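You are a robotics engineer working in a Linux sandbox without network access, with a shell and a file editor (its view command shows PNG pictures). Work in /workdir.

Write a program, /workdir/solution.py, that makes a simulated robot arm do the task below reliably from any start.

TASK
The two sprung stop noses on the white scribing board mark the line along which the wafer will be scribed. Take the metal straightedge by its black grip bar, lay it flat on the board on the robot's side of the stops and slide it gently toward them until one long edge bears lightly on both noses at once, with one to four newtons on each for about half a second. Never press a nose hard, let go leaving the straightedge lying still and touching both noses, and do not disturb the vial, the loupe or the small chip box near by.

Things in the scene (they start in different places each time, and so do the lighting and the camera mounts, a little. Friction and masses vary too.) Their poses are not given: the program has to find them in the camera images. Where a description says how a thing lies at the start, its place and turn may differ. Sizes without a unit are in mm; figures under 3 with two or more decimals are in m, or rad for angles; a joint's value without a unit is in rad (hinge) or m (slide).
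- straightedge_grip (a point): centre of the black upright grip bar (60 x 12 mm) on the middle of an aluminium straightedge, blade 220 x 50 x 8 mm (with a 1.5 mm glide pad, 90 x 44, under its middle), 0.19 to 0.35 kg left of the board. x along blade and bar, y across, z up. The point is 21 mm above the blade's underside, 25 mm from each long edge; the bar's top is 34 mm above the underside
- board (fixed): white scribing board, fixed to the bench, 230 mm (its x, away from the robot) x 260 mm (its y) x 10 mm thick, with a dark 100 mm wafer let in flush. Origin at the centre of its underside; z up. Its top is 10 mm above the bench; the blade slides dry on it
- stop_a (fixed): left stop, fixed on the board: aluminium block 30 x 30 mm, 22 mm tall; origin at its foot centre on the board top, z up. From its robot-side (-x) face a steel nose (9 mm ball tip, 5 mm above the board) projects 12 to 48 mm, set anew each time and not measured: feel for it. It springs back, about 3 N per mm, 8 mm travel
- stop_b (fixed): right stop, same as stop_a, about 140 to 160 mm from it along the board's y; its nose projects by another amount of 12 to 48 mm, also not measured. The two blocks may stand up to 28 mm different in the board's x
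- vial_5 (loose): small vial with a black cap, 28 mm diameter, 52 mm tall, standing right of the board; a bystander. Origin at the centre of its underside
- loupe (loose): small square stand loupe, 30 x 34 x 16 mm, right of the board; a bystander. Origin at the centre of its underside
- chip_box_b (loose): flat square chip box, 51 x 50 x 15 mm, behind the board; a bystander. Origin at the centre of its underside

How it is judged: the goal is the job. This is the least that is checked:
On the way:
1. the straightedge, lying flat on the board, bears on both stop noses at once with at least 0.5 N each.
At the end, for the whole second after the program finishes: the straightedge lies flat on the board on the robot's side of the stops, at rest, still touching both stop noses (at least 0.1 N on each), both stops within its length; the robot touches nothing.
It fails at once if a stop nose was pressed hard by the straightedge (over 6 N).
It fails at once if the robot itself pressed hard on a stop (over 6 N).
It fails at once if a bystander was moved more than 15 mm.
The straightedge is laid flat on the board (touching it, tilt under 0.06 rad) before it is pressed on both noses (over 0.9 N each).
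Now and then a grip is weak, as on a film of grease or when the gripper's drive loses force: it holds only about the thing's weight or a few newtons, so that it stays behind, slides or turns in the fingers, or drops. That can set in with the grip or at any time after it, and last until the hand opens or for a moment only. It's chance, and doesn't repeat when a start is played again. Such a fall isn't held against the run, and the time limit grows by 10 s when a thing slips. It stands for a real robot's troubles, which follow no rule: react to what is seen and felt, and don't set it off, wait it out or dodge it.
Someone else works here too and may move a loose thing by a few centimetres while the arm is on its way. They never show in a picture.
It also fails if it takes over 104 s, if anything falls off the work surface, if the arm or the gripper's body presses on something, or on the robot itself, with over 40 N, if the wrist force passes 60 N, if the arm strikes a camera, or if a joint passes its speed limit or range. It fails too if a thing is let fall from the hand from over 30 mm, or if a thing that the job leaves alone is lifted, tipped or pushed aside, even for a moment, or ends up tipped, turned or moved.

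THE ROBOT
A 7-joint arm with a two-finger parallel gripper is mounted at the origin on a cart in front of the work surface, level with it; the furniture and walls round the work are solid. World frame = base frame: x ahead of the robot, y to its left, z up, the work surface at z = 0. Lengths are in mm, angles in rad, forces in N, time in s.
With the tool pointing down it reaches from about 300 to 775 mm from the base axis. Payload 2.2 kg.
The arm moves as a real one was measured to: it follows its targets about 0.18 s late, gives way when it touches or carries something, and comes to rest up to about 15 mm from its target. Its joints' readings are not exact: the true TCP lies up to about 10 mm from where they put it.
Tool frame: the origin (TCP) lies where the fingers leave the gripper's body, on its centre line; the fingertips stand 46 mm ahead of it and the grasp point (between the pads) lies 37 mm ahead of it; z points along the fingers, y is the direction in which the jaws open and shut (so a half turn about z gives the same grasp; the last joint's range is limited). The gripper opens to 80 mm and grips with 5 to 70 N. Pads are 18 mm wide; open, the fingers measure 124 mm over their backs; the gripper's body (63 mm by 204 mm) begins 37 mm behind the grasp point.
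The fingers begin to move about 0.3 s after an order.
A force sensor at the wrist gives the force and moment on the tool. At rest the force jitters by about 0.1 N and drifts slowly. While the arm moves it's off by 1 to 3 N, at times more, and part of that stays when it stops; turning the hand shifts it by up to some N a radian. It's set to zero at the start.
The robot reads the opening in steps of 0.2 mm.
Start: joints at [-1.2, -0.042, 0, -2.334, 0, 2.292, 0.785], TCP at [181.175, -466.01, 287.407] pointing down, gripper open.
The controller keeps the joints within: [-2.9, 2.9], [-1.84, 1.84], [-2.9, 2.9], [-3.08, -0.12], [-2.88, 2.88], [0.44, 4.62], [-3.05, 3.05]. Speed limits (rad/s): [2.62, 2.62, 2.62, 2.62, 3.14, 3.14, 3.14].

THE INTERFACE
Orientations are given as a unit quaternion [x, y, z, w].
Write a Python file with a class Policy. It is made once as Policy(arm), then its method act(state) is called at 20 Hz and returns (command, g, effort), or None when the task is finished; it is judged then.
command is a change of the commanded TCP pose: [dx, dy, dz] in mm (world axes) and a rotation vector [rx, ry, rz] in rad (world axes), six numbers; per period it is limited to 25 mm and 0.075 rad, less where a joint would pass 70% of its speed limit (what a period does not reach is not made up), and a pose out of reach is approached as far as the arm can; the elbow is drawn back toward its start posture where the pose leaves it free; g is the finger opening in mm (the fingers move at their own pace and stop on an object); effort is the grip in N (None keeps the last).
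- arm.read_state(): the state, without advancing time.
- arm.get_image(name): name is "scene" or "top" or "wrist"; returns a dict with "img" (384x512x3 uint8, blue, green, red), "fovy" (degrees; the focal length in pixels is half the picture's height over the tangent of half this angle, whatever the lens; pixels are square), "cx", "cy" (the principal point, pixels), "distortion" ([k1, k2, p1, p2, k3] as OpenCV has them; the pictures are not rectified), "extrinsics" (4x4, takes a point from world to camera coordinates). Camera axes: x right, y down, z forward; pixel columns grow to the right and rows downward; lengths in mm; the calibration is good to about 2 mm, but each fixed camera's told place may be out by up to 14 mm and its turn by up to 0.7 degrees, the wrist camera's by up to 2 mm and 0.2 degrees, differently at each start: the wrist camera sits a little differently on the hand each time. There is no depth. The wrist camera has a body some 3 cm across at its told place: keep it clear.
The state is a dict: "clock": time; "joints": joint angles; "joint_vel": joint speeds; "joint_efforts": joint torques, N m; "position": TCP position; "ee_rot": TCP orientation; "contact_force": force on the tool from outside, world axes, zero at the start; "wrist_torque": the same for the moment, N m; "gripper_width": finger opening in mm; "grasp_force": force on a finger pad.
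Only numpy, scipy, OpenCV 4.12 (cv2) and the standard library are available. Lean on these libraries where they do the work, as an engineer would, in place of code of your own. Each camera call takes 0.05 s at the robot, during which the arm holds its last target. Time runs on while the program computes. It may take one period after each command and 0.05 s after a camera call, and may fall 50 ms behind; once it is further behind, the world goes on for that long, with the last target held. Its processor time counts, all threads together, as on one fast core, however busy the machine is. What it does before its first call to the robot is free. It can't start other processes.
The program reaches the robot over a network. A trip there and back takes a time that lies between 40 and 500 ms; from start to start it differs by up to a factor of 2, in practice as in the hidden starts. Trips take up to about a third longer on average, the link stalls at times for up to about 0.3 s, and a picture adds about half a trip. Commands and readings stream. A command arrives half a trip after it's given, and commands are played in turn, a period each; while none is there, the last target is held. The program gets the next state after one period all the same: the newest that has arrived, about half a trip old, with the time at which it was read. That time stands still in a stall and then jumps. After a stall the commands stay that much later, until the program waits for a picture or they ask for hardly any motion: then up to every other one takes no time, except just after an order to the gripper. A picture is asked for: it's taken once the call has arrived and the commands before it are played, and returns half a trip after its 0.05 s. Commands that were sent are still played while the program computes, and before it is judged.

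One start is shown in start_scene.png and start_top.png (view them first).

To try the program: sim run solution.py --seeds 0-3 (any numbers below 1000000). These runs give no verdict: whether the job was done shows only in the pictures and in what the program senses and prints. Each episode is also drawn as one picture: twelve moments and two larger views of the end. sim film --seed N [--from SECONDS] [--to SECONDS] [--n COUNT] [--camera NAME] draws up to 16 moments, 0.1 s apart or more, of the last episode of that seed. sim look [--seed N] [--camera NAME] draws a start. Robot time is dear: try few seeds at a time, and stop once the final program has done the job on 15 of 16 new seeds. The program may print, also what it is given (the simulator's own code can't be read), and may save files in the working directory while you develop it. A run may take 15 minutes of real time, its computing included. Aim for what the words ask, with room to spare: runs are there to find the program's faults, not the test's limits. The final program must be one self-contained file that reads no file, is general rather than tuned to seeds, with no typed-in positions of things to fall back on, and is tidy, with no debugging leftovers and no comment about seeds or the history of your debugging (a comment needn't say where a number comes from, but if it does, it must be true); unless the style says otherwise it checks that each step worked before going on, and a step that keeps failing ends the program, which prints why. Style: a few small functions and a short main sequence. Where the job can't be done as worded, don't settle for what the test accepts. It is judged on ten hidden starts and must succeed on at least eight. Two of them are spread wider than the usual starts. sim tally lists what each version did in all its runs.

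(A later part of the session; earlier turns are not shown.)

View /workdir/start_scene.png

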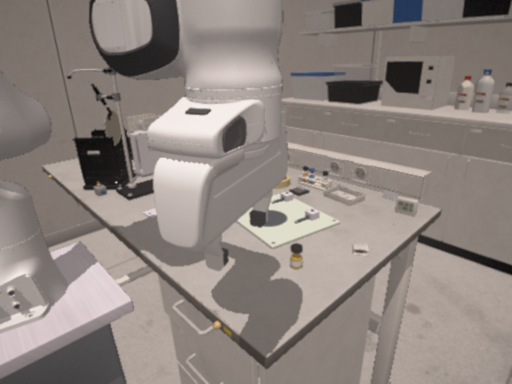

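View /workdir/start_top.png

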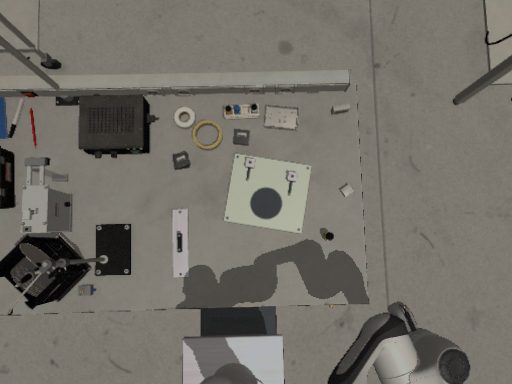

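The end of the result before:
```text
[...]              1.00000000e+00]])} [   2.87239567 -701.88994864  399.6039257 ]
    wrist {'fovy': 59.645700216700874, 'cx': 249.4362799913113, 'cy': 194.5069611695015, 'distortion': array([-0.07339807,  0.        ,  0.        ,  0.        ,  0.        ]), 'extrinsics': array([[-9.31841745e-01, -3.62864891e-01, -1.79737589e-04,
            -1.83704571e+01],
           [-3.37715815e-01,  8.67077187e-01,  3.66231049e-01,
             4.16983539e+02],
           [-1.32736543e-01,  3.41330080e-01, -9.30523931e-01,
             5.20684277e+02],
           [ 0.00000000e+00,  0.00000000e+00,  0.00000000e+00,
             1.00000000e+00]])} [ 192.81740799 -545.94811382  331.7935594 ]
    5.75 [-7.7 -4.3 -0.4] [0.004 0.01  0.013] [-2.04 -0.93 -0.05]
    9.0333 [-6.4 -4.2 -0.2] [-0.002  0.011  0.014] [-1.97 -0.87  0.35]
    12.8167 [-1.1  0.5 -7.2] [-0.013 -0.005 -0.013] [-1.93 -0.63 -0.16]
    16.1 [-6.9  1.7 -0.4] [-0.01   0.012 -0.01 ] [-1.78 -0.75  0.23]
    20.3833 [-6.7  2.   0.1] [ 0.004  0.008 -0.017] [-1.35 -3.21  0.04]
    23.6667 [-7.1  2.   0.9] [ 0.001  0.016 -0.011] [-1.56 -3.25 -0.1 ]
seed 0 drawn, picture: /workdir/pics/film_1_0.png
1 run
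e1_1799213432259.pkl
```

```bash
cd /workdir; cat > v1.py <<'E'
import pickle,glob,cv2,numpy as np
from scipy.spatial.transform import Rotation as R
np.set_printoptions(precision=2,suppress=True,linewidth=200)
log,im=pickle.load(open(sorted(glob.glob('d/e1*'))[-1],'rb'))
I=[i[1]['img'] for i in im[3:9]]
cv2.imwrite('m.png',np.vstack([np.hstack(I[:3]),np.hstack(I[3:6])]))
for n,i,st in im[2:9]:
    T=np.eye(4);T[:3,:3]=R.from_quat(st['ee_rot']).as_matrix();T[:3,3]=st['position']
    print((np.linalg.inv(T)@np.linalg.inv(i['extrinsics']))[:3].ravel())
for st,p,q in log[::5]:
    print('%.2f'%st['clock'],p,st['position']-p,st['contact_force'],st['wrist_torque'],st['gripper_width'],st['grasp_force'])
E
python3 v1.py; python3 -c "import matplotlib"
```

View /workdir/m.png

```text
[  0.    -0.93  -0.36  79.76   1.     0.     0.    18.12   0.    -0.36   0.93 -45.56]
[  0.    -0.93  -0.36  79.78   1.     0.     0.    18.12  -0.    -0.36   0.93 -45.62]
[  0.    -0.93  -0.36  79.74   1.     0.    -0.    18.12   0.    -0.36   0.93 -45.55]
[  0.    -0.93  -0.36  79.76   1.     0.    -0.    18.11   0.    -0.36   0.93 -45.55]
[  0.    -0.93  -0.36  79.77   1.     0.     0.    18.12  -0.    -0.36   0.93 -45.59]
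[  0.    -0.93  -0.36  79.8    1.     0.     0.    18.17  -0.    -0.36   0.93 -45.68]
[  0.    -0.93  -0.36  79.78   1.     0.     0.    18.13   0.    -0.36   0.93 -45.6 ]
0.00 [ 180.76 -464.93  286.43] [0. 0. 0.] [0. 0. 0.] [-0. -0. -0.] 80.608 0.0
1.00 [ 184.25 -455.67  286.04] [-3.49 -9.27  0.38] [-0.01  0.04 -0.06] [ 0.    0.01 -0.  ] 80.608 0.0
1.25 [ 194.02 -429.75  284.96] [-12.67 -33.39  -0.24] [-0.53 -0.22  0.23] [-0.04  0.03 -0.  ] 80.15 0.0
1.50 [ 209.01 -389.96  283.31] [-18.08 -57.63  -4.34] [ 0.07  0.34 -0.15] [-0.07  0.    0.  ] 79.921 0.0
1.75 [ 228.19 -339.05  281.19] [-21.37 -74.41  -3.17] [-0.22  0.6  -0.29] [-0.05 -0.02 -0.  ] 79.921 0.0
2.00 [ 250.51 -279.82  278.72] [-24.57 -86.03  -1.56] [-0.2  -0.47  0.45] [-0.04 -0.01 -0.  ] 79.921 0.0
2.25 [ 274.92 -215.03  276.03] [-26.   -92.72  -0.67] [ 0.15 -0.17  1.24] [-0.03 -0.02  0.  ] 79.921 0.0
2.50 [ 300.38 -147.46  273.21] [-26.69 -95.42  -0.05] [-1.58 -0.18 -0.49] [-0.01 -0.02  0.  ] 79.921 0.0
2.75 [325.84 -79.9  270.4 ] [-27.79 -95.01   0.36] [-0.03  1.5  -1.73] [-0.    0.01  0.01] 79.921 0.0
3.00 [350.25 -15.11 267.7 ] [-28.73 -90.9    1.04] [-2.45 -2.37  0.93] [0.02 0.03 0.01] 79.921 0.0
3.25 [372.57  44.13 265.24] [-34.92 -83.94   0.87] [-1.35 -0.59  0.31] [0.05 0.04 0.01] 79.921 0.0
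3.50 [391.75  95.03 263.12] [-37.66 -75.69   5.2 ] [-0.9   0.24 -1.08] [0.06 0.08 0.02] 79.921 0.0
3.75 [406.75 134.83 261.46] [-33.23 -61.65   5.29] [-1.8  -0.33 -0.2 ] [0.07 0.09 0.01] 79.921 0.0
4.00 [416.51 160.74 260.39] [-25.59 -44.79   3.67] [-2.9   0.21 -0.23] [0.05 0.08 0.02] 79.921 0.0
4.25 [420. 170. 260.] [-16.32 -22.65   1.63] [-1.78 -1.44  0.62] [0.04 0.06 0.02] 79.921 0.0
4.50 [420. 170. 260.] [-9.67 -5.37 -0.09] [-1.76 -0.34 -0.24] [0.05 0.06 0.03] 79.921 0.0
4.75 [420. 170. 260.] [-7.65 -4.19 -0.75] [-2.12 -1.17  0.31] [-0.    0.07  0.03] 79.921 0.0
5.00 [420. 170. 260.] [-7.5  -4.45 -0.39] [-2.08 -0.86  0.06] [0.   0.08 0.01] 79.921 0.0
5.25 [420. 170. 260.] [-7.6  -4.26 -0.28] [-2.24 -1.16  0.01] [-0.    0.07  0.02] 79.921 0.0
5.50 [420. 170. 260.] [-7.63 -4.29 -0.38] [-2.27 -0.93 -0.17] [0.01 0.07 0.02] 79.921 0.0
5.75 [420. 170. 260.] [-7.66 -4.28 -0.43] [-2.04 -0.93 -0.05] [0.   0.07 0.02] 79.921 0.0
6.28 [421.48 170.   251.85] [-9.17 -4.36  7.57] [-2.37 -0.82 -0.13] [-0.    0.07  0.02] 79.921 0.0
6.53 [425.19 170.   231.48] [-11.72  -4.17  25.5 ] [-2.71 -1.31  0.54] [-0.01  0.08  0.02] 79.921 0.0
6.78 [430. 170. 205.] [-12.42  -3.67  37.79] [-2.4  -1.14  0.15] [-0.    0.08  0.02] 79.921 0.0
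7.03 [434.81 170.   178.52] [-12.05  -3.75  39.07] [-1.34 -1.7   0.55] [-0.01  0.07  0.01] 79.921 0.0
7.28 [438.52 170.   158.15] [-12.16  -4.43  31.3 ] [-1.74 -0.88 -0.3 ] [0.01 0.06 0.02] 79.921 0.0
7.53 [440. 170. 150.] [-11.2   -4.94  15.64] [-1.88 -0.28 -0.22] [0.   0.06 0.01] 79.921 0.0
7.78 [440. 170. 150.] [-8.24 -4.59  1.76] [-1.65 -0.34 -0.48] [0.01 0.06 0.02] 79.921 0.0
8.03 [440. 170. 150.] [-6.85 -4.1  -0.15] [-2.11 -1.01  0.06] [-0.    0.06  0.02] 79.921 0.0
8.28 [440. 170. 150.] [-6.51 -3.91  0.03] [-1.98 -0.78  0.03] [0.   0.07 0.01] 79.921 0.0
8.53 [440. 170. 150.] [-6.44 -4.06 -0.06] [-2.02 -0.63  0.1 ] [0.01 0.06 0.01] 79.921 0.0
8.78 [440. 170. 150.] [-6.42 -4.14 -0.13] [-1.81 -0.67  0.05] [0.   0.07 0.02] 79.921 0.0
9.03 [440. 170. 150.] [-6.36 -4.21 -0.16] [-1.97 -0.87  0.35] [0.01 0.07 0.02] 79.921 0.0
9.57 [441.72 158.4  155.59] [-8.01  7.3  -5.78] [-1.99 -0.8   0.26] [0.01 0.06 0.02] 79.921 0.0
9.82 [446.25 127.81 170.31] [-10.91  34.   -20.44] [-1.92 -0.41 -0.38] [0.05 0.08 0.02] 79.921 0.0
10.07 [452.66  84.57 191.13] [ -9.03  58.53 -36.24] [-1.95  0.86 -1.22] [0.09 0.08 0.02] 79.921 0.0
10.32 [460.  35. 215.] [ -5.1   67.27 -41.46] [-2.03 -1.45 -0.24] [0.04 0.07 0.02] 79.921 0.0
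10.57 [467.34 -14.57 238.87] [ -5.47  66.75 -40.82] [-1.84 -1.42  0.28] [0.02 0.07 0.02] 79.921 0.0
10.82 [473.75 -57.81 259.69] [ -8.86  59.36 -37.64] [-2.67 -2.62 -0.15] [0.   0.1  0.02] 79.921 0.0
11.07 [478.28 -88.4  274.41] [ -7.79  44.54 -29.48] [-1.07 -1.   -0.57] [-0.02  0.1   0.02] 79.921 0.0
11.32 [ 480. -100.  280.] [ -4.35  21.01 -17.89] [-2.74 -1.84  0.36] [-0.03  0.08  0.02] 79.921 0.0
11.57 [ 480. -100.  280.] [-1.42  2.73 -8.5 ] [-2.23 -0.92  0.22] [-0.04  0.08  0.02] 79.921 0.0
11.82 [ 480. -100.  280.] [-1.08  0.59 -7.31] [-1.89 -0.82 -0.22] [0.01 0.09 0.01] 79.921 0.0
12.07 [ 480. -100.  280.] [-1.06  0.77 -7.27] [-1.71 -0.82 -0.08] [0.01 0.08 0.01] 79.921 0.0
12.32 [ 480. -100.  280.] [-1.11  0.61 -7.23] [-1.85 -0.62 -0.2 ] [0.01 0.09 0.02] 79.921 0.0
12.57 [ 480. -100.  280.] [-1.13  0.56 -7.21] [-1.91 -0.46 -0.16] [0.02 0.09 0.02] 79.921 0.0
12.82 [ 480. -100.  280.] [-1.12  0.54 -7.19] [-1.93 -0.63 -0.16] [0.02 0.09 0.02] 79.921 0.0
13.35 [ 481.48 -100.    271.11] [-2.63  0.47  1.72] [-1.82 -0.64  0.08] [0.02 0.09 0.02] 79.921 0.0
13.60 [ 485.19 -100.    248.89] [-6.32  0.58 23.83] [-2.07 -0.62  0.14] [0.02 0.09 0.01] 79.921 0.0
13.85 [ 490. -100.  220.] [-10.3    0.89  41.66] [-2.66 -0.76  0.85] [0.02 0.09 0.01] 79.921 0.0
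14.10 [ 494.81 -100.    191.11] [-9.43  0.83 42.83] [-2.4  -0.15  1.52] [0.01 0.07 0.02] 79.921 0.0
14.35 [ 498.52 -100.    168.89] [-8.88  1.02 33.54] [-1.71 -0.73 -0.07] [0.01 0.06 0.01] 79.921 0.0
14.60 [ 500. -100.  160.] [-8.58  1.45 16.11] [-2.05 -0.33 -0.09] [0.01 0.06 0.02] 79.921 0.0
14.85 [ 500. -100.  160.] [-8.32  1.79  0.79] [-2.35 -0.77 -0.49] [0.02 0.07 0.01] 79.921 0.0
15.10 [ 500. -100.  160.] [-7.38  1.64 -0.67] [-1.89 -0.46  0.31] [0.02 0.05 0.02] 79.921 0.0
15.35 [ 500. -100.  160.] [-6.92  1.57 -0.33] [-2.09 -0.95  0.22] [0.01 0.07 0.02] 79.921 0.0
15.60 [ 500. -100.  160.] [-6.93  1.63 -0.36] [-2.06 -1.11  0.26] [0.01 0.07 0.01] 79.921 0.0
15.85 [ 500. -100.  160.] [-6.93  1.68 -0.4 ] [-2.06 -0.71  0.21] [0.01 0.07 0.01] 79.921 0.0
16.10 [ 500. -100.  160.] [-6.9   1.74 -0.39] [-1.78 -0.75  0.23] [0.01 0.07 0.02] 79.921 0.0
16.63 [ 500. -100.  160.] [-6.91  1.76 -0.4 ] [-2.06 -0.91  0.17] [-0.    0.07  0.02] 79.921 0.0
16.88 [ 500. -100.  160.] [-6.86  2.14 -0.45] [-1.53 -0.94  0.22] [0.01 0.07 0.01] 79.921 0.0
17.13 [ 500. -100.  160.] [-6.87  2.14 -0.5 ] [-2.13 -0.65  1.04] [-0.    0.08  0.02] 79.921 0.0
17.38 [ 500. -100.  160.] [-6.82  2.2  -0.5 ] [-2.28 -1.65 -0.51] [-0.02  0.09  0.01] 79.921 0.0
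17.63 [ 500. -100.  160.] [-6.73  2.5  -0.45] [-2.1  -0.54 -0.66] [-0.05  0.1   0.03] 79.921 0.0
17.88 [ 500. -100.  160.] [-6.66  2.6  -0.34] [-1.85 -1.36 -0.1 ] [-0.08  0.09  0.03] 79.921 0.0
18.13 [ 500. -100.  160.] [-6.63  2.55 -0.18] [-3.21 -2.56 -0.13] [-0.09  0.1   0.03] 79.921 0.0
18.38 [ 500. -100.  160.] [-6.53  2.57  0.06] [-1.22 -2.59  1.01] [-0.12  0.09  0.04] 79.921 0.0
18.63 [ 500. -100.  160.] [-6.46  2.64  0.21] [-2.09 -2.45 -0.48] [-0.13  0.09  0.05] 79.921 0.0
18.88 [ 500. -100.  160.] [-6.4   2.75  0.31] [-1.29 -2.77  0.18] [-0.14  0.08  0.05] 79.921 0.0
19.13 [ 500. -100.  160.] [-6.37  2.83  0.34] [-1.64 -3.66  0.1 ] [-0.15  0.08  0.04] 79.921 0.0
19.38 [ 500. -100.  160.] [-6.39  2.85  0.33] [-1.59 -3.19 -0.  ] [-0.15  0.07  0.03] 79.921 0.0
19.63 [ 500. -100.  160.] [-6.38  2.82  0.33] [-1.3  -3.12 -0.06] [-0.15  0.07  0.03] 79.921 0.0
19.88 [ 500. -100.  160.] [-6.55  2.16  0.26] [-1.61 -3.34 -0.1 ] [-0.15  0.07  0.03] 79.921 0.0
20.13 [ 500. -100.  160.] [-6.59  2.03  0.17] [-1.41 -3.3   0.07] [-0.14  0.08  0.03] 79.921 0.0
20.38 [ 500. -100.  160.] [-6.66  1.97  0.06] [-1.35 -3.21  0.04] [-0.13  0.07  0.04] 79.921 0.0
20.92 [ 500.   -101.48  154.81] [-6.74  3.26  5.13] [-1.52 -3.15 -0.02] [-0.14  0.07  0.04] 79.921 0.0
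21.17 [ 500.   -105.19  141.85] [-7.29  6.22 16.74] [-0.98 -3.26  0.38] [-0.13  0.07  0.04] 79.921 0.0
21.42 [ 500. -110.  125.] [-8.19  8.26 24.15] [-1.37 -2.62  0.67] [-0.14  0.06  0.03] 79.921 0.0
21.67 [ 500.   -114.81  108.15] [-8.85  8.77 25.19] [-1.43 -2.6  -0.25] [-0.15  0.06  0.04] 79.921 0.0
21.92 [ 500.   -118.52   95.19] [-8.8   7.73 20.8 ] [-1.35 -2.92  1.2 ] [-0.15  0.07  0.04] 79.921 0.0
22.17 [ 500. -120.   90.] [-8.5   5.25 10.86] [-1.56 -2.88 -0.47] [-0.15  0.06  0.04] 79.921 0.0
22.42 [ 500. -120.   90.] [-7.95  2.81  1.86] [-1.64 -3.24 -0.15] [-0.14  0.07  0.04] 79.921 0.0
22.67 [ 500. -120.   90.] [-7.28  2.11  0.75] [-1.55 -3.38  0.2 ] [-0.15  0.06  0.04] 79.921 0.0
22.92 [ 500. -120.   90.] [-6.98  2.11  0.93] [-1.33 -3.2   0.08] [-0.14  0.06  0.04] 79.921 0.0
23.17 [ 500. -120.   90.] [-7.01  2.07  0.9 ] [-1.44 -3.19  0.07] [-0.14  0.06  0.04] 79.921 0.0
23.42 [ 500. -120.   90.] [-7.05  1.99  0.88] [-1.51 -3.13  0.04] [-0.13  0.06  0.04] 79.921 0.0
23.67 [ 500. -120.   90.] [-7.06  1.95  0.88] [-1.56 -3.25 -0.1 ] [-0.14  0.06  0.04] 79.921 0.0
24.20 [ 500.22 -120.     90.  ] [-7.29  1.89  0.86] [-1.29 -3.26  0.08] [-0.13  0.07  0.04] 79.921 0.0
24.45 [ 500.86 -120.     90.  ] [-7.85  1.84  0.93] [-1.41 -3.38  0.02] [-0.14  0.06  0.04] 77.86 0.0
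24.70 [ 501.85 -120.     90.  ] [-8.41  1.93  1.15] [-1.64 -3.21 -0.1 ] [-0.14  0.07  0.03] 54.273 0.0
24.95 [ 503.12 -120.     90.  ] [-8.91  1.98  1.56] [-1.39 -3.27 -0.09] [-0.14  0.07  0.04] 31.601999999999997 0.0
25.20 [ 504.64 -120.     90.  ] [-9.3   1.93  1.68] [-1.39 -3.38  0.15] [-0.14  0.08  0.04] 29.999000000000002 0.0
25.45 [ 506.33 -120.     90.  ] [-9.54  1.94  1.52] [-1.5  -3.28 -0.01] [-0.13  0.07  0.04] 29.999000000000002 0.0
25.70 [ 508.13 -120.     90.  ] [-9.59  1.92  1.45] [-1.75 -3.47  0.21] [-0.14  0.08  0.04] 29.999000000000002 0.0
25.95 [ 510. -120.   90.] [-9.6   1.85  1.35] [-1.42 -3.17  0.32] [-0.14  0.08  0.04] 29.999000000000002 0.0
26.20 [ 511.87 -120.     90.  ] [-9.52  1.83  1.24] [-1.76 -3.57 -0.18] [-0.15  0.09  0.04] 29.999000000000002 0.0
26.45 [ 513.67 -120.     90.  ] [-9.35  1.79  1.1 ] [-1.56 -3.53 -0.02] [-0.14  0.09  0.04] 29.999000000000002 0.0
26.70 [ 515.36 -120.     90.  ] [-9.08  1.74  0.98] [-1.64 -3.13 -0.11] [-0.14  0.09  0.03] 29.999000000000002 0.0
26.92 [ 516.88 -120.     90.  ] [-9.    1.69  0.85] [-1.56 -3.24 -0.15] [-0.14  0.09  0.04] 29.999000000000002 0.0
27.20 [ 518.15 -120.     90.  ] [-8.47  1.64  0.72] [-1.67 -3.5   0.08] [-0.13  0.09  0.03] 29.999000000000002 0.0
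27.45 [ 519.14 -120.     90.  ] [-8.9   1.55  0.58] [-1.52 -3.35  0.12] [-0.13  0.09  0.04] 29.999000000000002 0.0
27.70 [ 519.78 -120.     90.  ] [-8.23  1.58  0.63] [-1.53 -3.35 -0.13] [-0.13  0.1   0.04] 29.999000000000002 0.0
27.95 [ 520. -120.   90.] [-7.31  1.56  0.51] [-1.5  -3.49  0.14] [-0.13  0.09  0.04] 29.999000000000002 0.0
28.20 [ 520. -120.   90.] [-6.54  1.51  0.4 ] [-1.7  -3.26 -0.13] [-0.14  0.11  0.04] 29.999000000000002 0.0
28.45 [ 520. -120.   90.] [-6.17  1.51  0.36] [-1.68 -3.22  0.01] [-0.14  0.09  0.04] 29.999000000000002 0.0
28.70 [ 520. -120.   90.] [-6.15  1.52  0.36] [-1.57 -3.35  0.05] [-0.13  0.11  0.03] 29.999000000000002 0.0
28.95 [ 520. -120.   90.] [-6.17  1.5   0.33] [-1.47 -3.23 -0.01] [-0.13  0.11  0.04] 29.999000000000002 0.0
29.20 [ 520. -120.   90.] [-6.17  1.52  0.33] [-1.5  -3.37  0.15] [-0.13  0.1   0.04] 29.999000000000002 0.0
29.45 [ 520. -120.   90.] [-6.16  1.54  0.33] [-1.67 -3.15  0.02] [-0.13  0.1   0.03] 29.999000000000002 0.0
29.70 [ 519.96 -120.     90.  ] [-6.13  1.55  0.34] [-1.49 -3.29 -0.07] [-0.13  0.1   0.04] 29.999000000000002 0.0
29.95 [ 519.86 -120.     90.  ] [-6.03  1.56  0.33] [-1.54 -3.3  -0.14] [-0.14  0.09  0.04] 29.999000000000002 0.0
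30.15 [ 519.7 -120.    90. ] [-5.87  1.49  0.33] [-1.63 -3.41  0.09] [-0.13  0.1   0.04] 29.999000000000002 0.0
30.45 [ 519.48 -120.     90.  ] [-5.65  1.51  0.33] [-1.54 -3.3   0.02] [-0.13  0.1   0.04] 29.999000000000002 0.0
30.70 [ 519.22 -120.     90.  ] [-5.41  1.46  0.32] [-1.55 -3.19 -0.  ] [-0.14  0.09  0.04] 29.999000000000002 0.0
30.95 [ 518.92 -120.     90.  ] [-5.09  1.4   0.34] [-1.58 -3.29  0.23] [-0.14  0.09  0.04] 29.999000000000002 0.0
31.20 [ 518.59 -120.     90.  ] [-4.8   1.37  0.3 ] [-1.44 -3.21  0.11] [-0.12  0.1   0.04] 29.999000000000002 0.0
31.45 [ 518.24 -120.     90.  ] [-4.47  1.32  0.29] [-1.41 -3.31  0.18] [-0.13  0.09  0.04] 29.999000000000002 0.0
31.70 [ 517.87 -120.     90.  ] [-4.14  1.24  0.27] [-1.39 -3.23  0.04] [-0.14  0.09  0.03] 29.999000000000002 0.0
31.95 [ 517.5 -120.    90. ] [-3.76  1.15  0.27] [-1.66 -3.13  0.07] [-0.14  0.09  0.04] 29.999000000000002 0.0
32.20 [ 517.13 -120.     90.  ] [-3.42  1.08  0.25] [-1.37 -3.26  0.08] [-0.14  0.1   0.03] 29.999000000000002 0.0
32.45 [ 516.76 -120.     90.  ] [-3.1   1.02  0.22] [-1.37 -3.3  -0.04] [-0.13  0.09  0.04] 29.999000000000002 0.0
32.70 [ 516.41 -120.     90.  ] [-2.78  0.96  0.19] [-1.34 -3.26  0.11] [-0.14  0.09  0.04] 29.999000000000002 0.0
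32.95 [ 516.08 -120.     90.  ] [-2.45  0.91  0.19] [-1.31 -3.23  0.02] [-0.14  0.1   0.03] 29.999000000000002 0.0
33.20 [ 515.78 -120.     90.  ] [-2.18  0.81  0.17] [-1.43 -3.36  0.16] [-0.13  0.09  0.03] 29.999000000000002 0.0
33.45 [ 515.52 -120.     90.  ] [-1.94  0.78  0.15] [-1.5  -3.12  0.17] [-0.13  0.1   0.03] 29.999000000000002 0.0
33.70 [ 515.3 -120.    90. ] [-1.73  0.73  0.15] [-1.36 -3.24  0.27] [-0.13  0.1   0.04] 29.999000000000002 0.0
33.95 [ 515.14 -120.     90.  ] [-1.58  0.7   0.15] [-1.48 -3.25  0.21] [-0.13  0.09  0.03] 29.999000000000002 0.0
34.20 [ 515.04 -120.     90.  ] [-1.5   0.65  0.13] [-1.37 -3.22  0.06] [-0.13  0.1   0.04] 29.999000000000002 0.0
34.45 [ 515. -120.   90.] [-1.47  0.63  0.11] [-1.53 -3.35  0.1 ] [-0.13  0.1   0.03] 29.999000000000002 0.0
34.70 [ 515. -120.   90.] [-1.47  0.63  0.11] [-1.37 -3.23  0.13] [-0.13  0.1   0.04] 29.999000000000002 0.0
34.95 [ 515. -120.   90.] [-1.48  0.63  0.13] [-1.41 -3.31  0.16] [-0.13  0.09  0.03] 29.999000000000002 0.0
35.20 [ 515. -120.   90.] [-1.45  0.6   0.15] [-1.51 -3.22  0.13] [-0.14  0.09  0.04] 29.999000000000002 0.0
35.45 [ 515. -120.   90.] [-1.47  0.63  0.12] [-1.51 -3.2   0.23] [-0.13  0.1   0.03] 29.999000000000002 0.0
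35.70 [ 515. -120.   90.] [-1.47  0.6   0.12] [-1.56 -3.37  0.19] [-0.14  0.09  0.04] 29.999000000000002 0.0
35.95 [ 515. -120.   90.] [-1.46  0.61  0.12] [-1.44 -3.19  0.23] [-0.13  0.1   0.04] 29.999000000000002 0.0
Traceback (most recent call last):
  File "<string>", line 1, in <module>
    import matplotlib
ModuleNotFoundError: No module named 'matplotlib'
```

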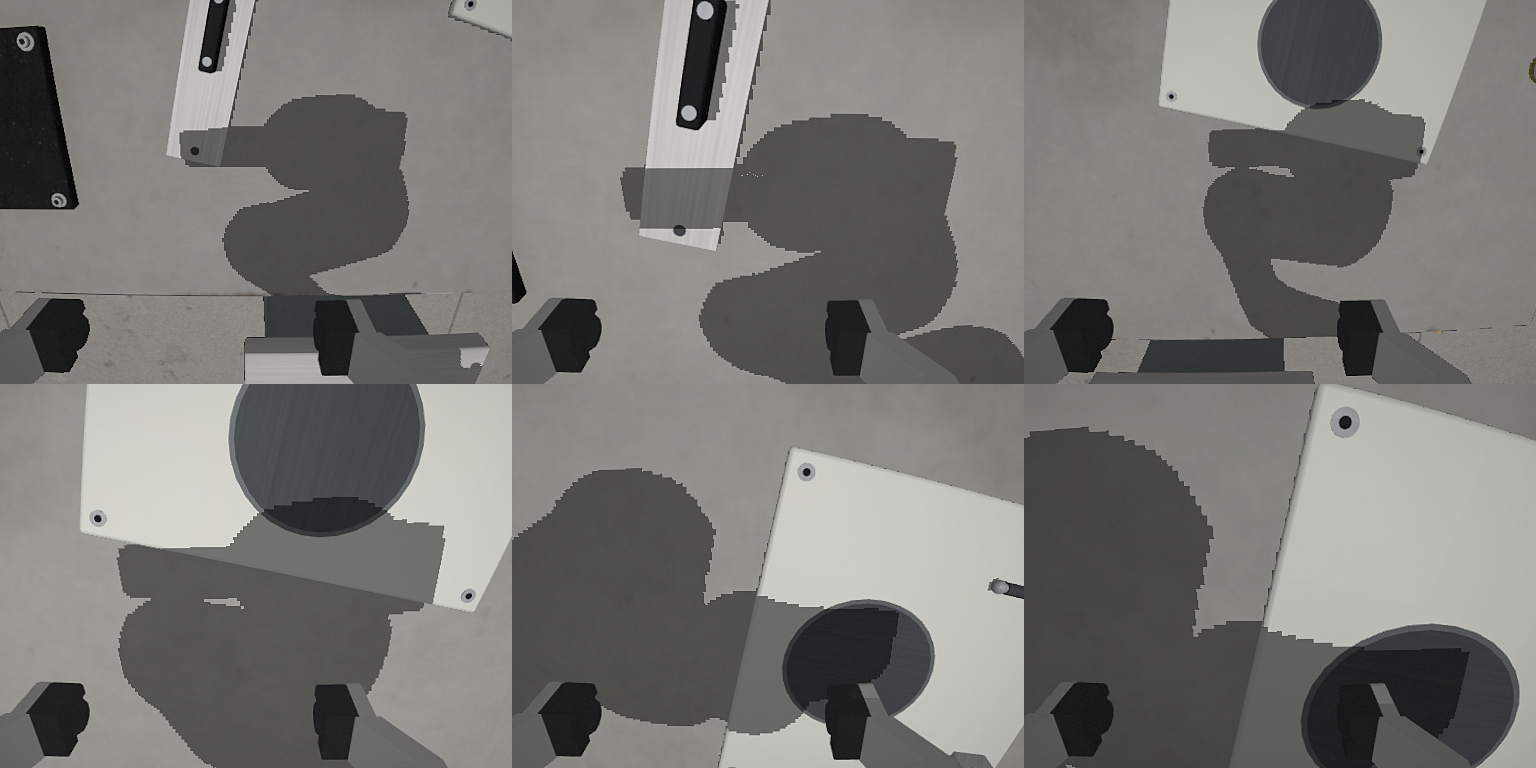

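```bash
cd /workdir; for s in $(seq 6 41); do sim look --seed $s --camera top >/dev/null; done; ls pics | wc -l
cat > vis.py <<'E'
import numpy as np, cv2
def project(im,P):
    h=im['img'].shape[0]; f=h/2/np.tan(np.radians(im['fovy'])/2)
    K=np.array([[f,0,im['cx']],[0,f,im['cy']],[0,0,1]]); E=np.asarray(im['extrinsics'])
    c=P@E[:3,:3].T+E[:3,3]; u=c[...,:2]/c[...,2:]; r2=(u*u).sum(-1,keepdims=True)
    return (u*(1+im['distortion'][0]*r2)*f+K[:2,2]).astype(np.float32)
def plan(im,c,half,z,res,yaw=0):
    a=np.arange(-half[0],half[0]+res/2,res); b=np.arange(-half[1],half[1]+res/2,res)
    A,B=np.meshgrid(a,b,indexing='ij'); co,si=np.cos(yaw),np.sin(yaw)
    P=np.stack([c[0]+co*A-si*B,c[1]+si*A+co*B,np.full_like(A,z)],-1)
    return cv2.remap(im['img'],project(im,P),None,cv2.INTER_LINEAR),P
E
cat > v2.py <<'E'
import pickle,glob,cv2,numpy as np
from vis import *
log,im=pickle.load(open(sorted(glob.glob('d/e1*'))[-1],'rb'))
top=dict(im[0][1]); O=[]
for i in [1,2,3,4,5,6]+list(range(8,38)):
    top['img']=cv2.imread(f'pics/look_{i}.png'); O.append(plan(top,(540,0),(240,420),10,2.5)[0][::-1,::-1])
cv2.imwrite('m.png',np.vstack([np.hstack(O[i:i+6]) for i in range(0,36,6)]))
E
python3 v2.py
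```

View /workdir/m.png

```text
44
```

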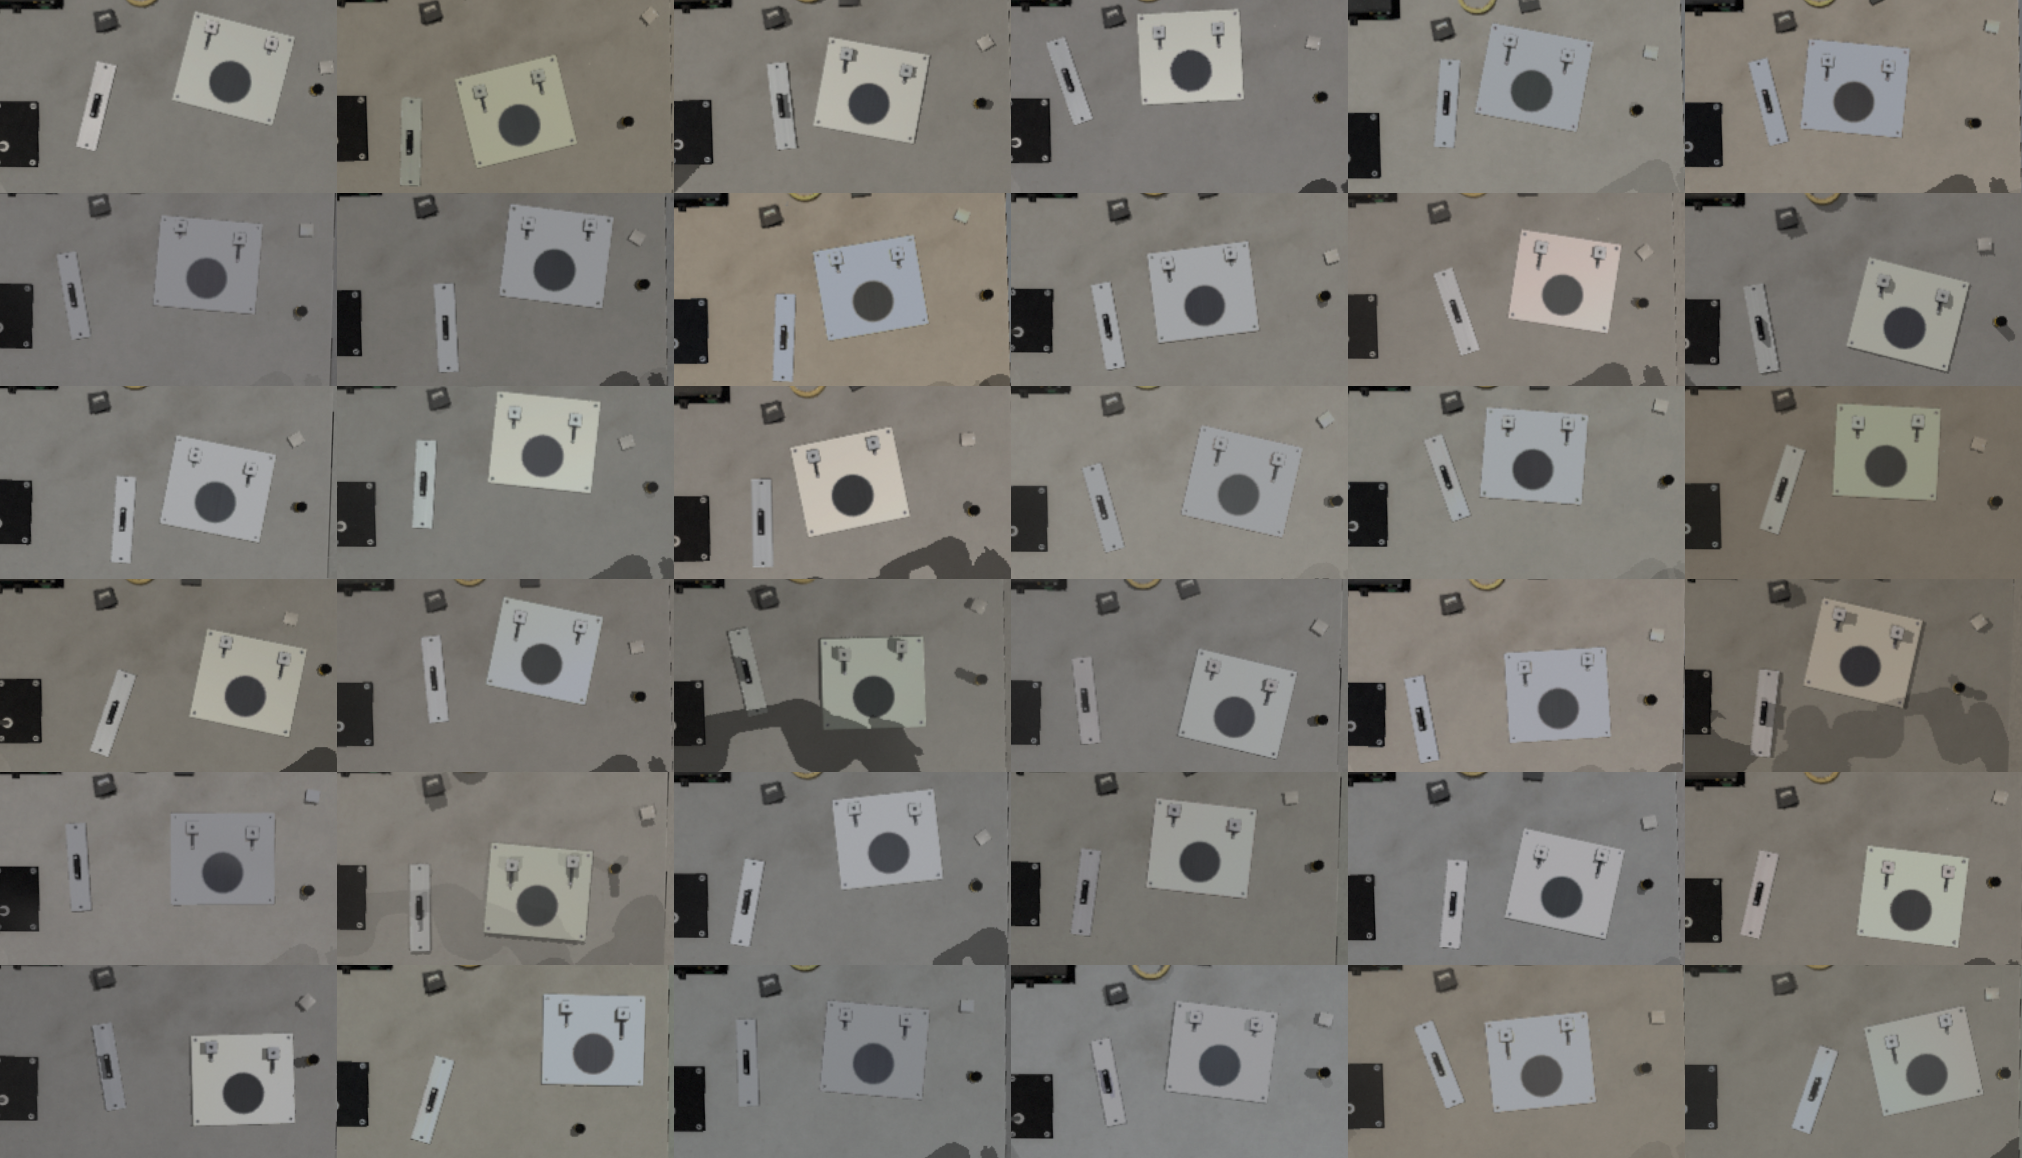

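```bash
cd /workdir; cat > vis.py <<'E'
import numpy as np, cv2
from scipy.optimize import minimize
from scipy.ndimage import map_coordinates
from scipy.spatial.transform import Rotation as R

def rect(length, width, z, sign):
    """Outline of a level rectangle: points and normals that point to the brighter side."""
    a = np.arange(2 - length / 2, length / 2, 4.0); b = np.arange(2 - width / 2, width / 2, 4.0)
    rows = [(t, s * width / 2, z, 0, s, 0) for t in a for s in (-1, 1)]
    rows += [(s * length / 2, t, z, s, 0, 0) for t in b for s in (-1, 1)]
    return np.array(rows) * [1, 1, 1, sign, sign, sign]

def disc(x, y, radius, z):
    a = np.linspace(0, 2 * np.pi, 60, endpoint=False); n = np.c_[np.cos(a), np.sin(a), 0 * a]
    return np.c_[[x, y, z] + radius * n, n]

BOARD=[rect(230,260,10,-1),disc(-35,0,51,10)]
RULE=[rect(220,50,9.5,-1),rect(60,12,35.5,1)]

def turn(yaw): return R.from_euler('z',yaw).as_matrix()

def project(im,P):
    f=im['img'].shape[0]/2/np.tan(np.radians(im['fovy'])/2)
    E=np.asarray(im['extrinsics'])
    c=P@E[:3,:3].T+E[:3,3]; u=c[...,:2]/c[...,2:]; r2=np.minimum((u*u).sum(-1,keepdims=True),2)
    return (u*(1+im['distortion'][0]*r2)*f+[im['cx'],im['cy']]).astype(np.float32)
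def plan(im,c,half,z,res,yaw=0,src=None):
    a=np.arange(-half[0],half[0]+res/2,res); b=np.arange(-half[1],half[1]+res/2,res)
    A,B=np.meshgrid(a,b,indexing='ij'); co,si=np.cos(yaw),np.sin(yaw)
    P=np.stack([c[0]+co*A-si*B,c[1]+si*A+co*B,np.full_like(A,z)],-1)
    return cv2.remap(im['img'] if src is None else src,project(im,P),None,cv2.INTER_LINEAR,borderMode=cv2.BORDER_REPLICATE),P
def loggrey(im): return np.log(im['img'].mean(2,dtype=np.float32)+10)

def search(im,model,centre,half,yaws,res=3.0):
    L=loggrey(im); fields=[]
    for o in model:
        v,P=plan(im,centre,half,o[0,2],res,src=L); g=np.gradient(cv2.GaussianBlur(v,(0,0),0.8))
        fields.append([c/(np.hypot(*g)+0.02) for c in g])
    best=(-1,None)
    for yaw in yaws:
        score=0
        for o,field in zip(model,fields):
            ij=np.rint((o[:,:3]@turn(yaw).T)[:,:2]/res).astype(int); n=o[:,3:]@turn(yaw).T; m=np.abs(ij).max(0)
            for axis in (0,1):
                k=np.zeros(2*m+1,np.float32); np.add.at(k,tuple((ij+m).T),n[:,axis]/len(o)/len(model))
                score=score+cv2.filter2D(field[axis],-1,k,borderType=cv2.BORDER_CONSTANT)
        i=np.unravel_index(score.argmax(),score.shape)
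        if score[i]>best[0]: best=(score[i],np.r_[P[i][:2],0,yaw])
    return best
E
cat > v2.py <<'E'
import pickle,glob,cv2,numpy as np,time
from vis import *
cv2.setNumThreads(1)
np.set_printoptions(precision=2,suppress=True,linewidth=200)
log,im=pickle.load(open(sorted(glob.glob('d/e1*'))[-1],'rb'))
top=dict(im[0][1]); O=[]
for i in [1,2,3,4,5,6]+list(range(8,44)):
    top['img']=cv2.imread(f'pics/look_{i}.png'); t=time.time()
    b=search(top,BOARD,(540,0),(330,510),np.arange(-.6,.61,.05))
    r=search(top,RULE,(540,0),(330,510),np.arange(-.8,.81,.05))
    print(i,b,r,time.time()-t)
    J=top['img'].copy()
    for m,(s,p) in ((BOARD,b),(RULE,r)):
        for o in m:
            for u in project(top,o[:,:3]@turn(p[3]).T+p[:3]): J[int(u[1]+.5),int(u[0]+.5)]=(0,0,255)
    O.append(J[120:310,130:380])
cv2.imwrite('m.png',np.vstack([np.hstack(O[i:i+7]) for i in range(0,42,7)]))
E
python3 v2.py
```

View /workdir/m.png

```text
1 (np.float32(0.8764398), array([ 612.  , -162.  ,    0.  ,   -0.25])) (np.float32(0.80097646), array([513.  , 180.  ,   0.  ,  -0.25])) 0.7269153594970703
2 (np.float32(0.85590655), array([504.  , -27.  ,   0.  ,   0.25])) (np.float32(0.70085675), array([426., 234.,   0.,   0.])) 0.7164578437805176
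3 (np.float32(0.8198319), array([558. , -72. ,   0. ,  -0.2])) (np.float32(0.72631836), array([516. , 150. ,   0. ,   0.1])) 0.7260558605194092
4 (np.float32(0.8736406), array([639.  , -27.  ,   0.  ,   0.05])) (np.float32(0.7630222), array([579.  , 273.  ,   0.  ,   0.35])) 0.7550640106201172
5 (np.float32(0.80574524), array([588. , -45. ,   0. ,  -0.2])) (np.float32(0.7159524), array([522.  , 174.  ,   0.  ,  -0.05])) 0.7261500358581543
6 (np.float32(0.7064005), array([561. ,  -3. ,   0. ,  -0.1])) (np.float32(0.7545005), array([528.  , 213.  ,   0.  ,   0.25])) 0.7437644004821777
8 (np.float32(0.73875266), array([603. , -99. ,   0. ,  -0.1])) (np.float32(0.70183635), array([525. , 237. ,   0. ,   0.2])) 0.7231302261352539
9 (np.float32(0.84312975), array([ 624.  , -126.  ,    0.  ,   -0.15])) (np.float32(0.82355654), array([444.  , 147.  ,   0.  ,   0.05])) 0.7218246459960938
10 (np.float32(0.757568), array([546.  , -72.  ,   0.  ,   0.15])) (np.float32(0.7506585), array([420., 144.,   0.,   0.])) 0.7441926002502441
11 (np.float32(0.76134324), array([534. , -60. ,   0. ,   0.1])) (np.float32(0.75938326), array([450. , 177. ,   0. ,   0.2])) 0.7140133380889893
12 (np.float32(0.8368643), array([ 561.  , -120.  ,    0.  ,   -0.15])) (np.float32(0.82947356), array([486.  , 150.  ,   0.  ,   0.35])) 0.7509708404541016
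13 (np.float32(0.8830458), array([ 480.  , -135.  ,    0.  ,   -0.25])) (np.float32(0.76142323), array([444. , 231. ,   0. ,   0.2])) 0.7709541320800781
14 (np.float32(0.7922185), array([ 525. , -123. ,    0. ,   -0.2])) (np.float32(0.8052997), array([447.  , 111.  ,   0.  ,  -0.05])) 0.8030140399932861
15 (np.float32(0.88694733), array([642. , -96. ,   0. ,  -0.1])) (np.float32(0.8364728), array([537.  , 201.  ,   0.  ,  -0.05])) 0.7926068305969238
16 (np.float32(0.888516), array([543. , -18. ,   0. ,   0.2])) (np.float32(0.78923625), array([438., 201.,   0.,   0.])) 0.7771039009094238
17 (np.float32(0.77074367), array([ 543. , -156. ,    0. ,   -0.2])) (np.float32(0.6961274), array([477.  , 189.  ,   0.  ,   0.25])) 0.7627549171447754
18 (np.float32(0.74735), array([609. , -45. ,   0. ,  -0.1])) (np.float32(0.77283186), array([552.  , 174.  ,   0.  ,   0.35])) 0.7034642696380615
19 (np.float32(0.8541429), array([618.  , -84.  ,   0.  ,  -0.05])) (np.float32(0.7961855), array([522. , 177. ,   0. ,  -0.3])) 0.7358191013336182
20 (np.float32(0.8487362), array([ 522. , -198. ,    0. ,   -0.2])) (np.float32(0.8122369), array([447.  , 138.  ,   0.  ,  -0.35])) 0.723059892654419
21 (np.float32(0.82675326), array([603. , -96. ,   0. ,  -0.2])) (np.float32(0.8241055), array([531. , 177. ,   0. ,   0.1])) 0.7515225410461426
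22 (np.float32(0.825978), array([522., -78.,   0.,   0.])) (np.float32(0.7462781), array([546. , 234. ,   0. ,   0.2])) 0.738347053527832
23 (np.float32(0.74802965), array([ 471.  , -147.  ,    0.  ,   -0.25])) (np.float32(0.7533947), array([477. , 231. ,   0. ,   0.1])) 0.7396941184997559
24 (np.float32(0.7439567), array([ 492.  , -102.  ,    0.  ,    0.05])) (np.float32(0.6266145), array([429. , 234. ,   0. ,   0.2])) 0.7349319458007812
25 (np.float32(0.836538), array([597. , -24. ,   0. ,  -0.2])) (np.float32(0.81724703), array([447. , 219. ,   0. ,  -0.1])) 0.7491271495819092
26 (np.float32(0.75613964), array([ 564., -135.,    0.,    0.])) (np.float32(0.6209073), array([543.  , 225.  ,   0.  ,   0.05])) 0.7201297283172607
27 (np.float32(0.7966168), array([483. , -81. ,   0. ,  -0.1])) (np.float32(0.7830969), array([441., 213.,   0.,   0.])) 0.7099087238311768
28 (np.float32(0.8371158), array([ 612. , -111. ,    0. ,    0.1])) (np.float32(0.78408086), array([456.  , 237.  ,   0.  ,  -0.15])) 0.7204585075378418
29 (np.float32(0.7687633), array([591. , -54. ,   0. ,  -0.1])) (np.float32(0.6906812), array([480. , 234. ,   0. ,  -0.1])) 0.7290058135986328
30 (np.float32(0.863114), array([ 504. , -120. ,    0. ,   -0.2])) (np.float32(0.82716644), array([450. , 156. ,   0. ,  -0.1])) 0.7257180213928223
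31 (np.float32(0.8508876), array([ 471. , -147. ,    0. ,   -0.1])) (np.float32(0.79461825), array([474. , 234. ,   0. ,  -0.2])) 0.707146406173706
32 (np.float32(0.8522389), array([ 495., -186.,    0.,    0.])) (np.float32(0.65875125), array([528.  , 147.  ,   0.  ,   0.15])) 0.6992294788360596
33 (np.float32(0.7841743), array([ 594., -219.,    0.,    0.])) (np.float32(0.7705214), array([447. , 180. ,   0. ,  -0.3])) 0.7139790058135986
34 (np.float32(0.657119), array([570. , -81. ,   0. ,  -0.1])) (np.float32(0.6482012), array([537.  , 237.  ,   0.  ,   0.05])) 0.6957063674926758
35 (np.float32(0.7361357), array([ 567. , -105. ,    0. ,   -0.1])) (np.float32(0.7416929), array([489. , 177. ,   0. ,   0.2])) 0.7071025371551514
36 (np.float32(0.8361876), array([540. , -60. ,   0. ,   0.1])) (np.float32(0.8038106), array([531.  , 192.  ,   0.  ,   0.35])) 0.7002081871032715
37 (np.float32(0.8124943), array([ 540. , -174. ,    0. ,    0.2])) (np.float32(0.7854333), array([471.  ,  96.  ,   0.  ,  -0.35])) 0.715792179107666
38 (np.float32(0.8141694), array([ 600.  , -126.  ,    0.  ,   -0.05])) (np.float32(0.72653306), array([546.  , 231.  ,   0.  ,  -0.15])) 0.7103822231292725
39 (np.float32(0.80616546), array([ 615. , -141. ,    0. ,    0.1])) (np.float32(0.78101486), array([564.  ,  81.  ,   0.  ,  -0.25])) 0.6949081420898438
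40 (np.float32(0.83254766), array([ 540.  , -117.  ,    0.  ,    0.05])) (np.float32(0.799788), array([447., 159.,   0.,   0.])) 0.708521842956543
41 (np.float32(0.8220358), array([642. , -90. ,   0. ,  -0.1])) (np.float32(0.80604285), array([465., 243.,   0.,   0.])) 0.7002851963043213
42 (np.float32(0.8736606), array([ 534.  , -165.  ,    0.  ,   -0.25])) (np.float32(0.82037795), array([495.  , 123.  ,   0.  ,  -0.15])) 0.7014305591583252
43 (np.float32(0.88144946), array([570.  , -57.  ,   0.  ,   0.15])) (np.float32(0.8183408), array([537.  , 213.  ,   0.  ,   0.35])) 0.7148780822753906
```

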